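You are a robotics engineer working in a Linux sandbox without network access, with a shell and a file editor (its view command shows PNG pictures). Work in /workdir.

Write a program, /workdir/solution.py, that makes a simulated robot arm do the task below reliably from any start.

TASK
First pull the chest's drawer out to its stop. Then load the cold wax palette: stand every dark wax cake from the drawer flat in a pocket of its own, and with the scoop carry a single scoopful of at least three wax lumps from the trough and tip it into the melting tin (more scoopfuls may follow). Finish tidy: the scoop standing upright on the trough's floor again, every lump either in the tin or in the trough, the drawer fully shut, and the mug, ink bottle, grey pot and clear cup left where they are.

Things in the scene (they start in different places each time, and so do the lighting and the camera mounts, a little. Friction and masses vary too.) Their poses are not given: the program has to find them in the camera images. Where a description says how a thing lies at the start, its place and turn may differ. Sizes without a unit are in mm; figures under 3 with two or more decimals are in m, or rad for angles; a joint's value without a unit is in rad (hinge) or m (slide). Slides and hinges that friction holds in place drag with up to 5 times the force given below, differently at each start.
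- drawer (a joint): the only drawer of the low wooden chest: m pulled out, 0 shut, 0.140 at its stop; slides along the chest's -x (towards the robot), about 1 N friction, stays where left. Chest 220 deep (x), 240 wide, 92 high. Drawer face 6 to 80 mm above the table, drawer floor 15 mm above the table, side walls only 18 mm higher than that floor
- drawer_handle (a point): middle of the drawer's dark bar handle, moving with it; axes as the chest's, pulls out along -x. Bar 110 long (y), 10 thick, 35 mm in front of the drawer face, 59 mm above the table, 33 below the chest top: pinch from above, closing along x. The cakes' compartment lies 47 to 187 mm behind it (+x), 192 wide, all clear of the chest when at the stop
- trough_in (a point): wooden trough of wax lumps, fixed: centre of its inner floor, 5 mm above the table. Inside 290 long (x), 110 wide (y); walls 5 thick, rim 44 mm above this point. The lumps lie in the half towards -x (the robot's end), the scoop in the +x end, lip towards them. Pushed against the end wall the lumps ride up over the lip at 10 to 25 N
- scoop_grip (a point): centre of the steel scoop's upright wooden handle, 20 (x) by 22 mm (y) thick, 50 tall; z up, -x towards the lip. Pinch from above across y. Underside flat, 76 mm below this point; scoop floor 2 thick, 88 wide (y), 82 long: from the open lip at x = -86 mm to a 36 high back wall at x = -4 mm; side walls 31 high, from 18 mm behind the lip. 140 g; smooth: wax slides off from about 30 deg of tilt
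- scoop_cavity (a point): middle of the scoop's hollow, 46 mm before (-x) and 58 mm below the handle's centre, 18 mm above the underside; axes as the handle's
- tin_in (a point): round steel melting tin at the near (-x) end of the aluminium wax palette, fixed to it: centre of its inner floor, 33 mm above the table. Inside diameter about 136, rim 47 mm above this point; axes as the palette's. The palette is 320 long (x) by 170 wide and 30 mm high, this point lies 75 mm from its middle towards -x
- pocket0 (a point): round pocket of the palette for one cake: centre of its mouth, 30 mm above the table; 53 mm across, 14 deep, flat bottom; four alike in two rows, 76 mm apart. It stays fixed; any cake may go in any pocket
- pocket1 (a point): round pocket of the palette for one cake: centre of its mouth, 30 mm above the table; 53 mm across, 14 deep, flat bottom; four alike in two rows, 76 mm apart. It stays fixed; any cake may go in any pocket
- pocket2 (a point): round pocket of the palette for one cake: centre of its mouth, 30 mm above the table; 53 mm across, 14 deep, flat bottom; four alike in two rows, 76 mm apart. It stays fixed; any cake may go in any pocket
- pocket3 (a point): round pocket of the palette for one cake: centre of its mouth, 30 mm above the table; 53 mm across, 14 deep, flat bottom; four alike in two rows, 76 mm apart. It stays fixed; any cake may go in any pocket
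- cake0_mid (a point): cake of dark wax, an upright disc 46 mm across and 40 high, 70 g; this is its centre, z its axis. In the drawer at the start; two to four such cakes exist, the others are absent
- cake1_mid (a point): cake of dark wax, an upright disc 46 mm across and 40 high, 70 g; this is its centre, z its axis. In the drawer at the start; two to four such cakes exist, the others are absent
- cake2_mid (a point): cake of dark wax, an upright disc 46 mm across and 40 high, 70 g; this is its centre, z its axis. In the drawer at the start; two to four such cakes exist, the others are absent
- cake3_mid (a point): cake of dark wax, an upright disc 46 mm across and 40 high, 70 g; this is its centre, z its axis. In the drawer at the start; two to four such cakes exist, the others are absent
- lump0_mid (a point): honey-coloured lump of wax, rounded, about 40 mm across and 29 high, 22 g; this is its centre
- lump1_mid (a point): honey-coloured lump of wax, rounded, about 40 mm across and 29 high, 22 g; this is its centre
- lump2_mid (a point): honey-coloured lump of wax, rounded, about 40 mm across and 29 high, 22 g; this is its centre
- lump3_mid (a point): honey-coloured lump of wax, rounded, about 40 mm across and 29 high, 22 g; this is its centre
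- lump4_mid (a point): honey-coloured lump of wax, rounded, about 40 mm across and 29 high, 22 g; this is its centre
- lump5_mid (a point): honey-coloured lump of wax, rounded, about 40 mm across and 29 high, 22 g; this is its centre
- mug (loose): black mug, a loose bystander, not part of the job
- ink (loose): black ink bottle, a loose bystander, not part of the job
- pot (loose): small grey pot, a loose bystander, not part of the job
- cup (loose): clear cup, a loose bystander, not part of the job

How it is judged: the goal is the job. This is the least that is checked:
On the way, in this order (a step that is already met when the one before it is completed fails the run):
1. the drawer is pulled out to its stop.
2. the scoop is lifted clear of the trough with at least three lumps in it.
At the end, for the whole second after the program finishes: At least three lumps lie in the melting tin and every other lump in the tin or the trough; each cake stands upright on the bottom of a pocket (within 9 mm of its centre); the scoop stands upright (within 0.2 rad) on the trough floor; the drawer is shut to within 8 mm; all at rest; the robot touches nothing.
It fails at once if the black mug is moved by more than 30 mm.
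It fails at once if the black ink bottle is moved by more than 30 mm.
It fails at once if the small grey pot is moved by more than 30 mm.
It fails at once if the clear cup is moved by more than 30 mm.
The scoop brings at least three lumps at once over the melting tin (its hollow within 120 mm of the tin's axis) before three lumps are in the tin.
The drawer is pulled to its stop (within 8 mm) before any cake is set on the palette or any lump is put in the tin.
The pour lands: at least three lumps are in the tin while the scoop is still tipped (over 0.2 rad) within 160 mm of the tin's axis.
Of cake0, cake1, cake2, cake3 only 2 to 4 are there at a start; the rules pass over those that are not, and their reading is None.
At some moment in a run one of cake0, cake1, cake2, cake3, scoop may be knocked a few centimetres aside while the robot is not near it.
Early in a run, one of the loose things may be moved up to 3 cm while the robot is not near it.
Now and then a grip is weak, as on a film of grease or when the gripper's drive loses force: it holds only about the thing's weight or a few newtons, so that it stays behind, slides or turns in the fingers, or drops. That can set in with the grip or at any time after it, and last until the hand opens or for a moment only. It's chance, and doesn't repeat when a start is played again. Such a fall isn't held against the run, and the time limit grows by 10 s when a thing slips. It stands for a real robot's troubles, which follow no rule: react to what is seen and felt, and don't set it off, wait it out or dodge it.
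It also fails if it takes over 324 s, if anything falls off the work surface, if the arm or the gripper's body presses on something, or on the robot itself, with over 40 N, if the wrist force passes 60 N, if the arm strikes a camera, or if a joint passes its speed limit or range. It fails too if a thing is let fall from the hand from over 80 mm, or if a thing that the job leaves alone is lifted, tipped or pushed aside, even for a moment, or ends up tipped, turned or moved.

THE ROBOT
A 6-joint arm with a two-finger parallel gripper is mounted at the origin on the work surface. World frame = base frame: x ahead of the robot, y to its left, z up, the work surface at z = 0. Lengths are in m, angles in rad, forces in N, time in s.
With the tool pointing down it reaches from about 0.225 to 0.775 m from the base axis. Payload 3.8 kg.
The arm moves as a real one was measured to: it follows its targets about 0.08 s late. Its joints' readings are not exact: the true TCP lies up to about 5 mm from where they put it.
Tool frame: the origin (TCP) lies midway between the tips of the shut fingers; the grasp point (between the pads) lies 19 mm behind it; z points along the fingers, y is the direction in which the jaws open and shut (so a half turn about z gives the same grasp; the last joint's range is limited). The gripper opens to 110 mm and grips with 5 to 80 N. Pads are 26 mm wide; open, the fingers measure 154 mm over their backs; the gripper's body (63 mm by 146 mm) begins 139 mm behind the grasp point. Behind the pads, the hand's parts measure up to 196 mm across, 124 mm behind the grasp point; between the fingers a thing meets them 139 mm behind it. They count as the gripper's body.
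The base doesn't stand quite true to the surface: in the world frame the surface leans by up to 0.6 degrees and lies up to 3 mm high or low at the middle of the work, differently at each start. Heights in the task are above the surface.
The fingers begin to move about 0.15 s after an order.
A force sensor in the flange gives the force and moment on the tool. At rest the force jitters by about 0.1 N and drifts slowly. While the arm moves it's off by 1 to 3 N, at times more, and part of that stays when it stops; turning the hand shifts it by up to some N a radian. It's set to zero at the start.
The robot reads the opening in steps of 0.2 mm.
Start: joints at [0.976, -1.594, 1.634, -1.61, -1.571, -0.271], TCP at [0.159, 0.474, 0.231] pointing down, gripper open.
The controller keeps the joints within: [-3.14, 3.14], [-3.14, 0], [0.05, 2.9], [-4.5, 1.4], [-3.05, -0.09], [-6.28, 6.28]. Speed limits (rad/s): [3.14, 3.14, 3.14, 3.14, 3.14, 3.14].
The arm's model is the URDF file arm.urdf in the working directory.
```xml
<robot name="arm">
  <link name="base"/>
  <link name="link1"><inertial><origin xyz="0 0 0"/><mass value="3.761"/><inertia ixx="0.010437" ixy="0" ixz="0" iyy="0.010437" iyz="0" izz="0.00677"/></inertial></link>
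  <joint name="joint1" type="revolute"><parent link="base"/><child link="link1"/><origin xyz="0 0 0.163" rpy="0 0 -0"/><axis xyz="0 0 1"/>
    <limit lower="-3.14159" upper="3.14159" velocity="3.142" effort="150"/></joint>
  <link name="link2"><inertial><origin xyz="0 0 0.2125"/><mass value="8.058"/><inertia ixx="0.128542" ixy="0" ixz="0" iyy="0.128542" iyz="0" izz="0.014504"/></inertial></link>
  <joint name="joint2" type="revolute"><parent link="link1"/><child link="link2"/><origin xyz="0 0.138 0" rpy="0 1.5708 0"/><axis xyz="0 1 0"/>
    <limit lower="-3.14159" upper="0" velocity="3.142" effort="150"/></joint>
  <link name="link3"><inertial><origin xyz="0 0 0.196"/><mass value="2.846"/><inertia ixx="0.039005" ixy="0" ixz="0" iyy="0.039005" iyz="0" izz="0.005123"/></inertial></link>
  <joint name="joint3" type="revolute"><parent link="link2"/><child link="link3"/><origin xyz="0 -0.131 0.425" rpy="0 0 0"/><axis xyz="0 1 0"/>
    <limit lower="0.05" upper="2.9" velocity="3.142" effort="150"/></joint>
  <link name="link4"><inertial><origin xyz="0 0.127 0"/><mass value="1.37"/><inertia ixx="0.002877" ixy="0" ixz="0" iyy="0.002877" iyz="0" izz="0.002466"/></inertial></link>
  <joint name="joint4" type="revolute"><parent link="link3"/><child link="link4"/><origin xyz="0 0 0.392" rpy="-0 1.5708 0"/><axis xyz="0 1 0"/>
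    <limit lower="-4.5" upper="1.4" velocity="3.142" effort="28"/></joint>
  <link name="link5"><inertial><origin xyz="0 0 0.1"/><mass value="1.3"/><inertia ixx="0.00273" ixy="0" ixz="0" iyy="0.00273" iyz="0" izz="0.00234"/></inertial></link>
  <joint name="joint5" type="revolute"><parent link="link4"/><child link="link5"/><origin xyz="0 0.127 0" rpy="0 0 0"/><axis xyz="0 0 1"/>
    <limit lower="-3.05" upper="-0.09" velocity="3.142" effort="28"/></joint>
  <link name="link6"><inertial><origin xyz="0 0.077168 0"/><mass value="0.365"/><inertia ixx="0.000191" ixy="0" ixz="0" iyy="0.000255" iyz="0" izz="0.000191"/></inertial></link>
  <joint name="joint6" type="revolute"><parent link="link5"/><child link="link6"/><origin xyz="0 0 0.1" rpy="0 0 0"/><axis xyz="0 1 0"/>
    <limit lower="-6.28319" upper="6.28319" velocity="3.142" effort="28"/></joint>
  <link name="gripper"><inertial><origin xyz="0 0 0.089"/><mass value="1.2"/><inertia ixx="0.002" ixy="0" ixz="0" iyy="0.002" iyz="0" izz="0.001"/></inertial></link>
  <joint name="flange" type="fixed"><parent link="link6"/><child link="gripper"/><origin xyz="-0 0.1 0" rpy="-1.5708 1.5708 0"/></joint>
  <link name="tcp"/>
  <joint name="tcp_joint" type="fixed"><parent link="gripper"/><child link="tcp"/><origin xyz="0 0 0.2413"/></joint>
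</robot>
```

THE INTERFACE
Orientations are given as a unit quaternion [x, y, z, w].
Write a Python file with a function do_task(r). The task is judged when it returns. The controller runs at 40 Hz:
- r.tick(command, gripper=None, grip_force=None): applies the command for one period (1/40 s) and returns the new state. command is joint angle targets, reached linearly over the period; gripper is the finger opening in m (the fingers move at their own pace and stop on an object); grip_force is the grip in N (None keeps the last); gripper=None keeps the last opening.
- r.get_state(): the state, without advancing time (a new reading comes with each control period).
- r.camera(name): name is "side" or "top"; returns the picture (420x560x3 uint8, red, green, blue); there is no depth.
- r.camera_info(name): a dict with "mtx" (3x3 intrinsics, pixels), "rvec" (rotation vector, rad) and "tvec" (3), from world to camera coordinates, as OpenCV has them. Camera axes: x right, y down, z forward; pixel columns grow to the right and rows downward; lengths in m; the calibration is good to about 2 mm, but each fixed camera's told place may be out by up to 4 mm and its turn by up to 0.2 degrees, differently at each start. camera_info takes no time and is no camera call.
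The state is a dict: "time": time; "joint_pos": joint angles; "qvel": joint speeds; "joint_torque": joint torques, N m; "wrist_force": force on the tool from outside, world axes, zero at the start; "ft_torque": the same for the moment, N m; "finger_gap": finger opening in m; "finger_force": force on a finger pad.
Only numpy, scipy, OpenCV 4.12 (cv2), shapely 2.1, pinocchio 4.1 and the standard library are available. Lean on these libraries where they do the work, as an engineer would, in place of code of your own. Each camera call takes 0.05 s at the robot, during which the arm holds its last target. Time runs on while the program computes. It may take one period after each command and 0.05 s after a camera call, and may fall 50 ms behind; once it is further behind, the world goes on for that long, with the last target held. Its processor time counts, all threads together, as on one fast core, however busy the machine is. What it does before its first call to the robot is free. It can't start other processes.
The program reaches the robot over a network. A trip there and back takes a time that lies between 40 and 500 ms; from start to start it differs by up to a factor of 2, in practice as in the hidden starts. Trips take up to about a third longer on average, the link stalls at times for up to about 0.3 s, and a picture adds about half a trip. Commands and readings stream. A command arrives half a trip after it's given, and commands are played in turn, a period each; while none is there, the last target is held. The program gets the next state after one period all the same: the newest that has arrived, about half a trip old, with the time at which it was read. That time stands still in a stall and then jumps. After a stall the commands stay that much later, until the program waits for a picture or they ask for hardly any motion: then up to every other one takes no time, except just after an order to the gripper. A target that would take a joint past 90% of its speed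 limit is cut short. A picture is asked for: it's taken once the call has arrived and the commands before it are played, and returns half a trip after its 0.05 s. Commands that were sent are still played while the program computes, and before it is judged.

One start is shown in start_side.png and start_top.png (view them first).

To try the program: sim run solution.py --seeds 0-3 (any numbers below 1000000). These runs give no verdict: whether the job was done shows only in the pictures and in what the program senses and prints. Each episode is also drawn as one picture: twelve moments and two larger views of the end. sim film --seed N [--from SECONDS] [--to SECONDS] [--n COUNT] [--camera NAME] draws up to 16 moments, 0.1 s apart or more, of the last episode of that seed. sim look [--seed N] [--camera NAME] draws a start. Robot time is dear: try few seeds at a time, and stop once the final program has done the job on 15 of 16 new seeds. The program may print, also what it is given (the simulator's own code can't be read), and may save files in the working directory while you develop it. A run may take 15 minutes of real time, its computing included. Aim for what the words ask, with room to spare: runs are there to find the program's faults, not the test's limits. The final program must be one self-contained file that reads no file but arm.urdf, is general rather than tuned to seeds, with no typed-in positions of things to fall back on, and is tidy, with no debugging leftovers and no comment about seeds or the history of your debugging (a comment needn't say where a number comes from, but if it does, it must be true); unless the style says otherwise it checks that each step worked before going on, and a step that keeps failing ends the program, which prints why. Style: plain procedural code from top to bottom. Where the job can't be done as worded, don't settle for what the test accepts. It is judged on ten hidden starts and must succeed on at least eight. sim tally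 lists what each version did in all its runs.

View /workdir/start_side.png

View /workdir/start_top.png

```bash
cd /workdir; ls -la; sim --help; sim run --help; sim look --help; sim film --help; nproc; python3 -c "import matplotlib; print(matplotlib.__version__)"
```

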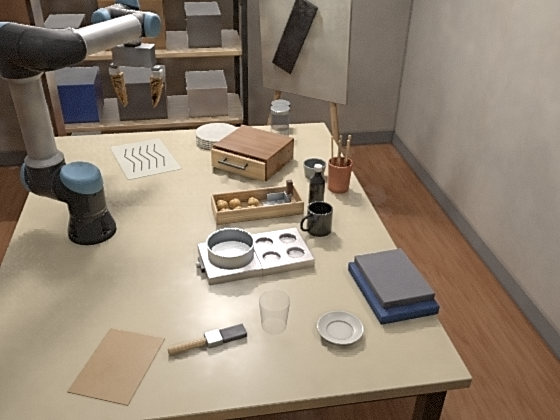

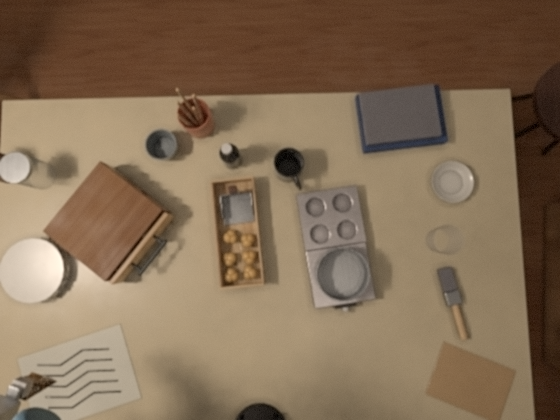

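```text
total 628
drwxr-xr-x  3 agent agent   4096 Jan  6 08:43 .
drwxr-xr-x 23 root  root    4096 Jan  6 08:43 ..
-rw-r--r--  1 agent agent   2853 Jan  1  1970 arm.urdf
drwxr-xr-x  2 agent agent   4096 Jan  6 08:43 pics
-rw-r--r--  1 agent agent 339149 Jan  1  1970 start_side.png
-rw-r--r--  1 agent agent 284190 Jan  1  1970 start_top.png
usage: sim [-h] {run,look,film,tally} ...

positional arguments:
  {run,look,film,tally}

options:
  -h, --help            show this help message and exit
usage: sim run [-h] [--seeds SEEDS] [--film] program

positional arguments:
  program

options:
  -h, --help     show this help message and exit
  --seeds SEEDS
  --film
usage: sim look [-h] [--seed SEED] [--camera CAMERA]

options:
  -h, --help       show this help message and exit
  --seed SEED
  --camera CAMERA
usage: sim film [-h] [--seed SEED] [--from START] [--to STOP] [--n N]
                [--camera CAMERA]

options:
  -h, --help       show this help message and exit
  --seed SEED
  --from START
  --to STOP
  --n N
  --camera CAMERA
4
Traceback (most recent call last):
  File "<string>", line 1, in <module>
    import matplotlib; print(matplotlib.__version__)
    ^^^^^^^^^^^^^^^^^
ModuleNotFoundError: No module named 'matplotlib'
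```

```bash
cd /workdir; for s in 0 1 2 3 4 5; do sim look --seed $s --camera top; sim look --seed $s --camera side; done; ls pics; sim tally; python3 --version
```

```text
picture: /workdir/pics/look_1.png
picture: /workdir/pics/look_2.png
picture: /workdir/pics/look_3.png
picture: /workdir/pics/look_4.png
picture: /workdir/pics/look_5.png
picture: /workdir/pics/look_6.png
picture: /workdir/pics/look_7.png
picture: /workdir/pics/look_8.png
picture: /workdir/pics/look_9.png
picture: /workdir/pics/look_10.png
picture: /workdir/pics/look_11.png
picture: /workdir/pics/look_12.png
look_1.png
look_10.png
look_11.png
look_12.png
look_2.png
look_3.png
look_4.png
look_5.png
look_6.png
look_7.png
look_8.png
look_9.png
no runs yet
Python 3.13.15
```

```bash
cd /workdir; mkdir -p dev; python3 -c "
import cv2,numpy as np
I=[cv2.imread(f'pics/look_{i}.png') for i in range(1,13)]
print(I[0].shape)
cv2.imwrite('dev/t.png',np.vstack([np.hstack(I[0:6:2]),np.hstack(I[6:12:2])]))
cv2.imwrite('dev/s.png',np.vstack([np.hstack(I[1:6:2]),np.hstack(I[7:12:2])]))
"
```

View /workdir/dev/t.png

View /workdir/dev/s.png

```text
(420, 560, 3)
```

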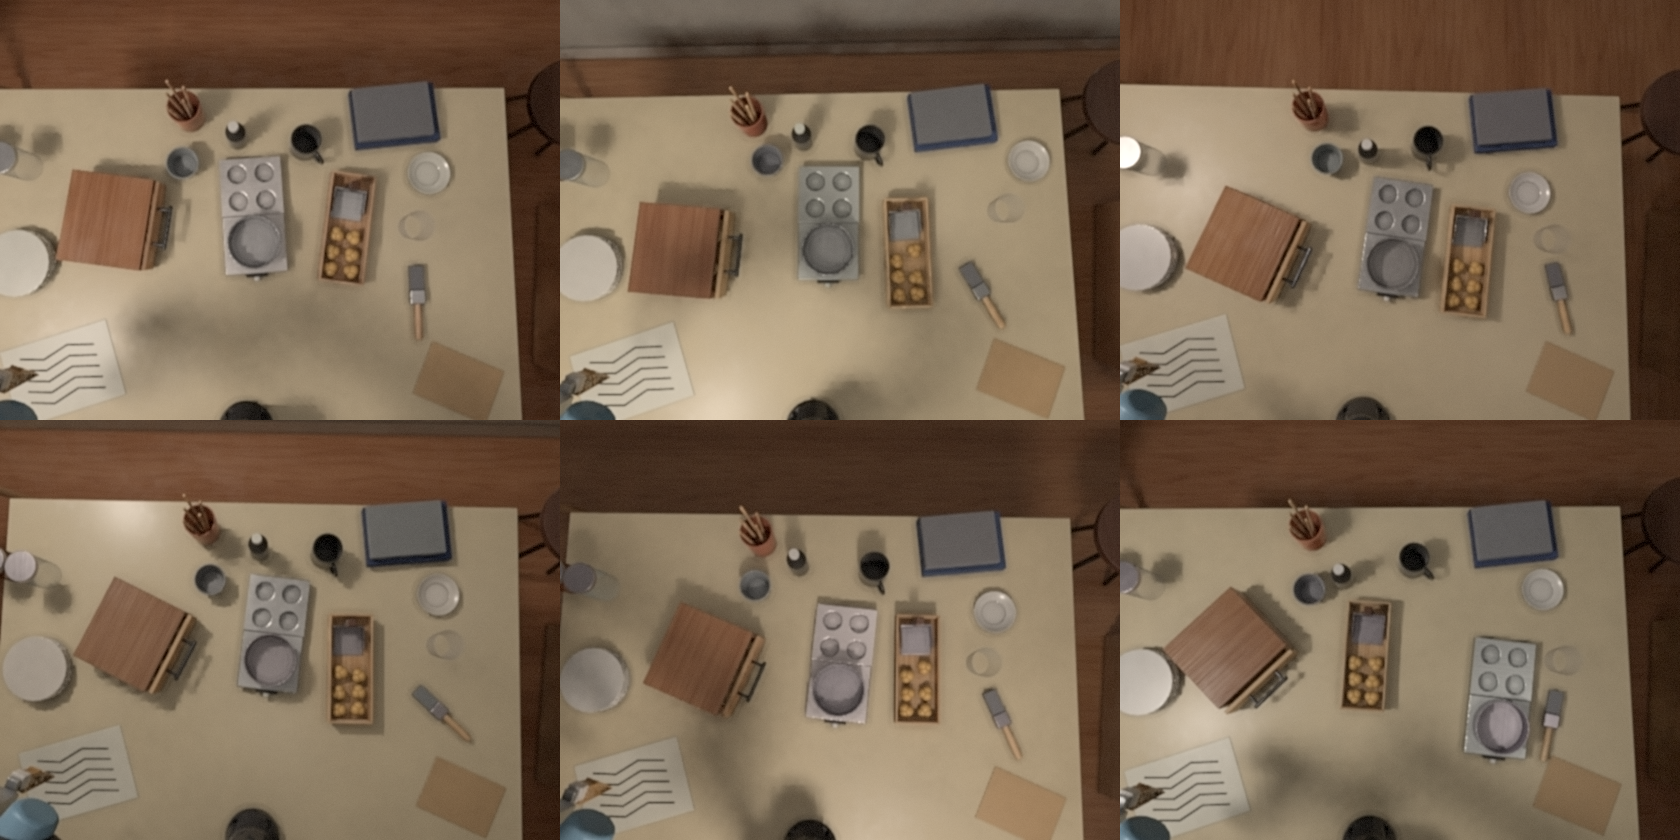

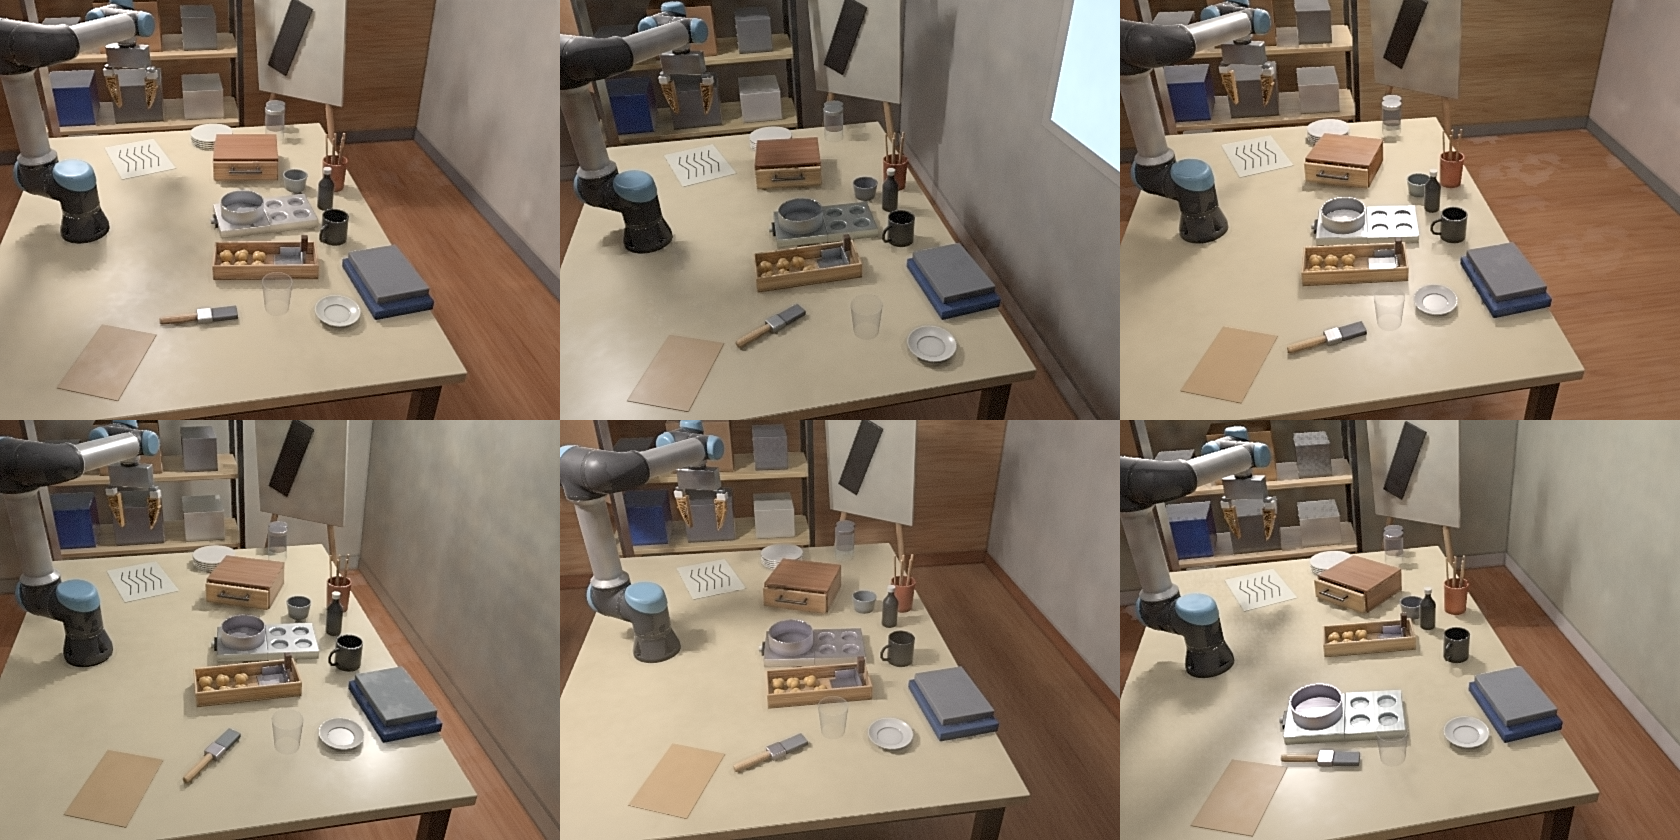

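```bash
cd /workdir; cat > dev/cap.py <<'E'
import numpy as np, pickle, time, os
def do_task(r):
    d={'s':r.get_state()}
    for n in ('top','side'):
        d[n]=[r.camera(n) for _ in range(3)]; d[n+'_info']=r.camera_info(n)
    d['s2']=r.get_state()
    k=abs(hash(d['top_info']['tvec'].tobytes() if hasattr(d['top_info']['tvec'],'tobytes') else str(d['top_info']['tvec'])))%10**8
    pickle.dump(d,open(f'/workdir/dev/cap_{k}.pkl','wb'))
    print(k,d['s'],d['s2']['time'],d['top_info'],d['side_info'], os.getcwd())
E
time sim run dev/cap.py --seeds 0-3; ls dev pics
```

```text
seed 0: ran (2.23 s)
  peaks (forces smoothed over 0.04 s; joint_speed as a share of its limit): {'wrist_N': 0.02, 'joint_speed': 0.0}
  printed:
    26576109 {'time': 0.0, 'joint_pos': array([ 0.975696, -1.594308,  1.633812, -1.610304, -1.5708  , -0.271308]), 'qvel': array([ 0.00043607, -0.00020292, -0.00081067, -0.00104561, -0.00058075,
           -0.0002893 ]), 'joint_torque': array([-4.75754402e-03, -2.38618368e+01, -2.45385099e+01, -2.79881726e+00,
           -1.62455501e-02,  1.76508199e-03]), 'wrist_force': array([0., 0., 0.]), 'ft_torque': array([-5.24791348e-05, -7.38398192e-04,  4.46664746e-04]), 'finger_force': 0.0, 'finger_gap': 0.110556} 0.8917 {'mtx': array([[429.22646632,   0.        , 277.55951998],
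           [  0.        , 429.22646632, 206.10826093],
           [  0.        ,   0.        ,   1.        ]]), 'rvec': array([ 2.16621681, -2.17942555,  0.09673281]), 'tvec': array([-0.0836527 ,  0.60637151,  1.16359879])} {'mtx': array([[561.10264127,   0.        , 275.66284999],
           [  0.        , 561.10264127, 208.62451454],
           [  0.        ,   0.        ,   1.        ]]), 'rvec': array([ 2.11125552, -0.17400476,  0.10899604]), 'tvec': array([-0.6102951 ,  0.07275584,  1.80506092])} /workdir
seed 1: ran (2.19 s)
  peaks (forces smoothed over 0.04 s; joint_speed as a share of its limit): {'wrist_N': 0.02, 'joint_speed': 0.0}
  printed:
    38303458 {'time': 0.0, 'joint_pos': array([ 0.975696, -1.594296,  1.6338  , -1.610304, -1.5708  , -0.271296]), 'qvel': array([-0.00018325,  0.00014431, -0.00108225,  0.00035625,  0.00099207,
            0.0009795 ]), 'joint_torque': array([-2.42853767e-01, -2.34565727e+01, -2.45705564e+01, -2.82325637e+00,
           -2.02071096e-02,  4.12694884e-03]), 'wrist_force': array([0., 0., 0.]), 'ft_torque': array([0.00855846, 0.00570531, 0.00322492]), 'finger_force': 0.0, 'finger_gap': 0.110556} 0.8583 {'mtx': array([[429.22646632,   0.        , 277.55951998],
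           [  0.        , 429.22646632, 206.10826093],
           [  0.        ,   0.        ,   1.        ]]), 'rvec': array([ 2.15160354, -2.19554253,  0.10179095]), 'tvec': array([-0.06256346,  0.60570862,  1.18362656])} {'mtx': array([[561.10264127,   0.        , 275.66284999],
           [  0.        , 561.10264127, 208.62451454],
           [  0.        ,   0.        ,   1.        ]]), 'rvec': array([ 2.12256498, -0.21870056,  0.07739697]), 'tvec': array([-0.60247497,  0.1002653 ,  1.8025076 ])} /workdir
seed 2: ran (2.45 s)
  peaks (forces smoothed over 0.04 s; joint_speed as a share of its limit): {'wrist_N': 0.03, 'joint_speed': 0.0}
  printed:
    75647612 {'time': 0.0, 'joint_pos': array([ 0.975708, -1.594296,  1.6338  , -1.610304, -1.5708  , -0.271296]), 'qvel': array([-0.00051436, -0.00023056,  0.00077821,  0.00045153,  0.00028083,
           -0.0009909 ]), 'joint_torque': array([ 5.30818263e-02, -2.39661628e+01, -2.45299321e+01, -2.79302739e+00,
           -1.34237485e-02, -3.21980234e-03]), 'wrist_force': array([0., 0., 0.]), 'ft_torque': array([-0.00013138,  0.00124336,  0.00093761]), 'finger_force': 0.0, 'finger_gap': 0.110556} 1.1 {'mtx': array([[429.22646632,   0.        , 277.55951998],
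           [  0.        , 429.22646632, 206.10826093],
           [  0.        ,   0.        ,   1.        ]]), 'rvec': array([ 2.1973088 , -2.16281008,  0.12756554]), 'tvec': array([-0.09638674,  0.60582429,  1.1813639 ])} {'mtx': array([[561.10264127,   0.        , 275.66284999],
           [  0.        , 561.10264127, 208.62451454],
           [  0.        ,   0.        ,   1.        ]]), 'rvec': array([ 2.13256604, -0.18436483,  0.11707304]), 'tvec': array([-0.61949568,  0.06757963,  1.80405005])} /workdir
seed 3: ran (2.26 s)
  peaks (forces smoothed over 0.04 s; joint_speed as a share of its limit): {'wrist_N': 0.04, 'joint_speed': 0.0}
  printed:
    67289442 {'time': 0.0, 'joint_pos': array([ 0.975708, -1.594296,  1.6338  , -1.610304, -1.570788, -0.271296]), 'qvel': array([-1.97907834e-04,  4.83463566e-04, -3.17084117e-05,  1.31794870e-03,
           -6.89903084e-04, -4.57752453e-04]), 'joint_torque': array([ 2.83893852e-01, -2.40247269e+01, -2.45260719e+01, -2.78495233e+00,
            1.24151430e-02, -6.61671429e-04]), 'wrist_force': array([0., 0., 0.]), 'ft_torque': array([-0.0067376 ,  0.00105529,  0.00513624]), 'finger_force': 0.0, 'finger_gap': 0.110556} 0.925 {'mtx': array([[429.22646632,   0.        , 277.55951998],
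           [  0.        , 429.22646632, 206.10826093],
           [  0.        ,   0.        ,   1.        ]]), 'rvec': array([ 2.20067282, -2.15073982,  0.0693272 ]), 'tvec': array([-0.07292825,  0.58353541,  1.19484691])} {'mtx': array([[561.10264127,   0.        , 275.66284999],
           [  0.        , 561.10264127, 208.62451454],
           [  0.        ,   0.        ,   1.        ]]), 'rvec': array([ 2.11667954, -0.17664347,  0.1241139 ]), 'tvec': array([-0.59768405,  0.06745606,  1.78011375])} /workdir
4 run
dev:
cap.py
cap_26576109.pkl
cap_38303458.pkl
cap_67289442.pkl
cap_75647612.pkl
s.png
t.png

pics:
look_1.png
look_10.png
look_11.png
look_12.png
look_2.png
look_3.png
look_4.png
look_5.png
look_6.png
look_7.png
look_8.png
look_9.png

real	0m4.401s
user	0m0.020s
sys	0m0.013s
```

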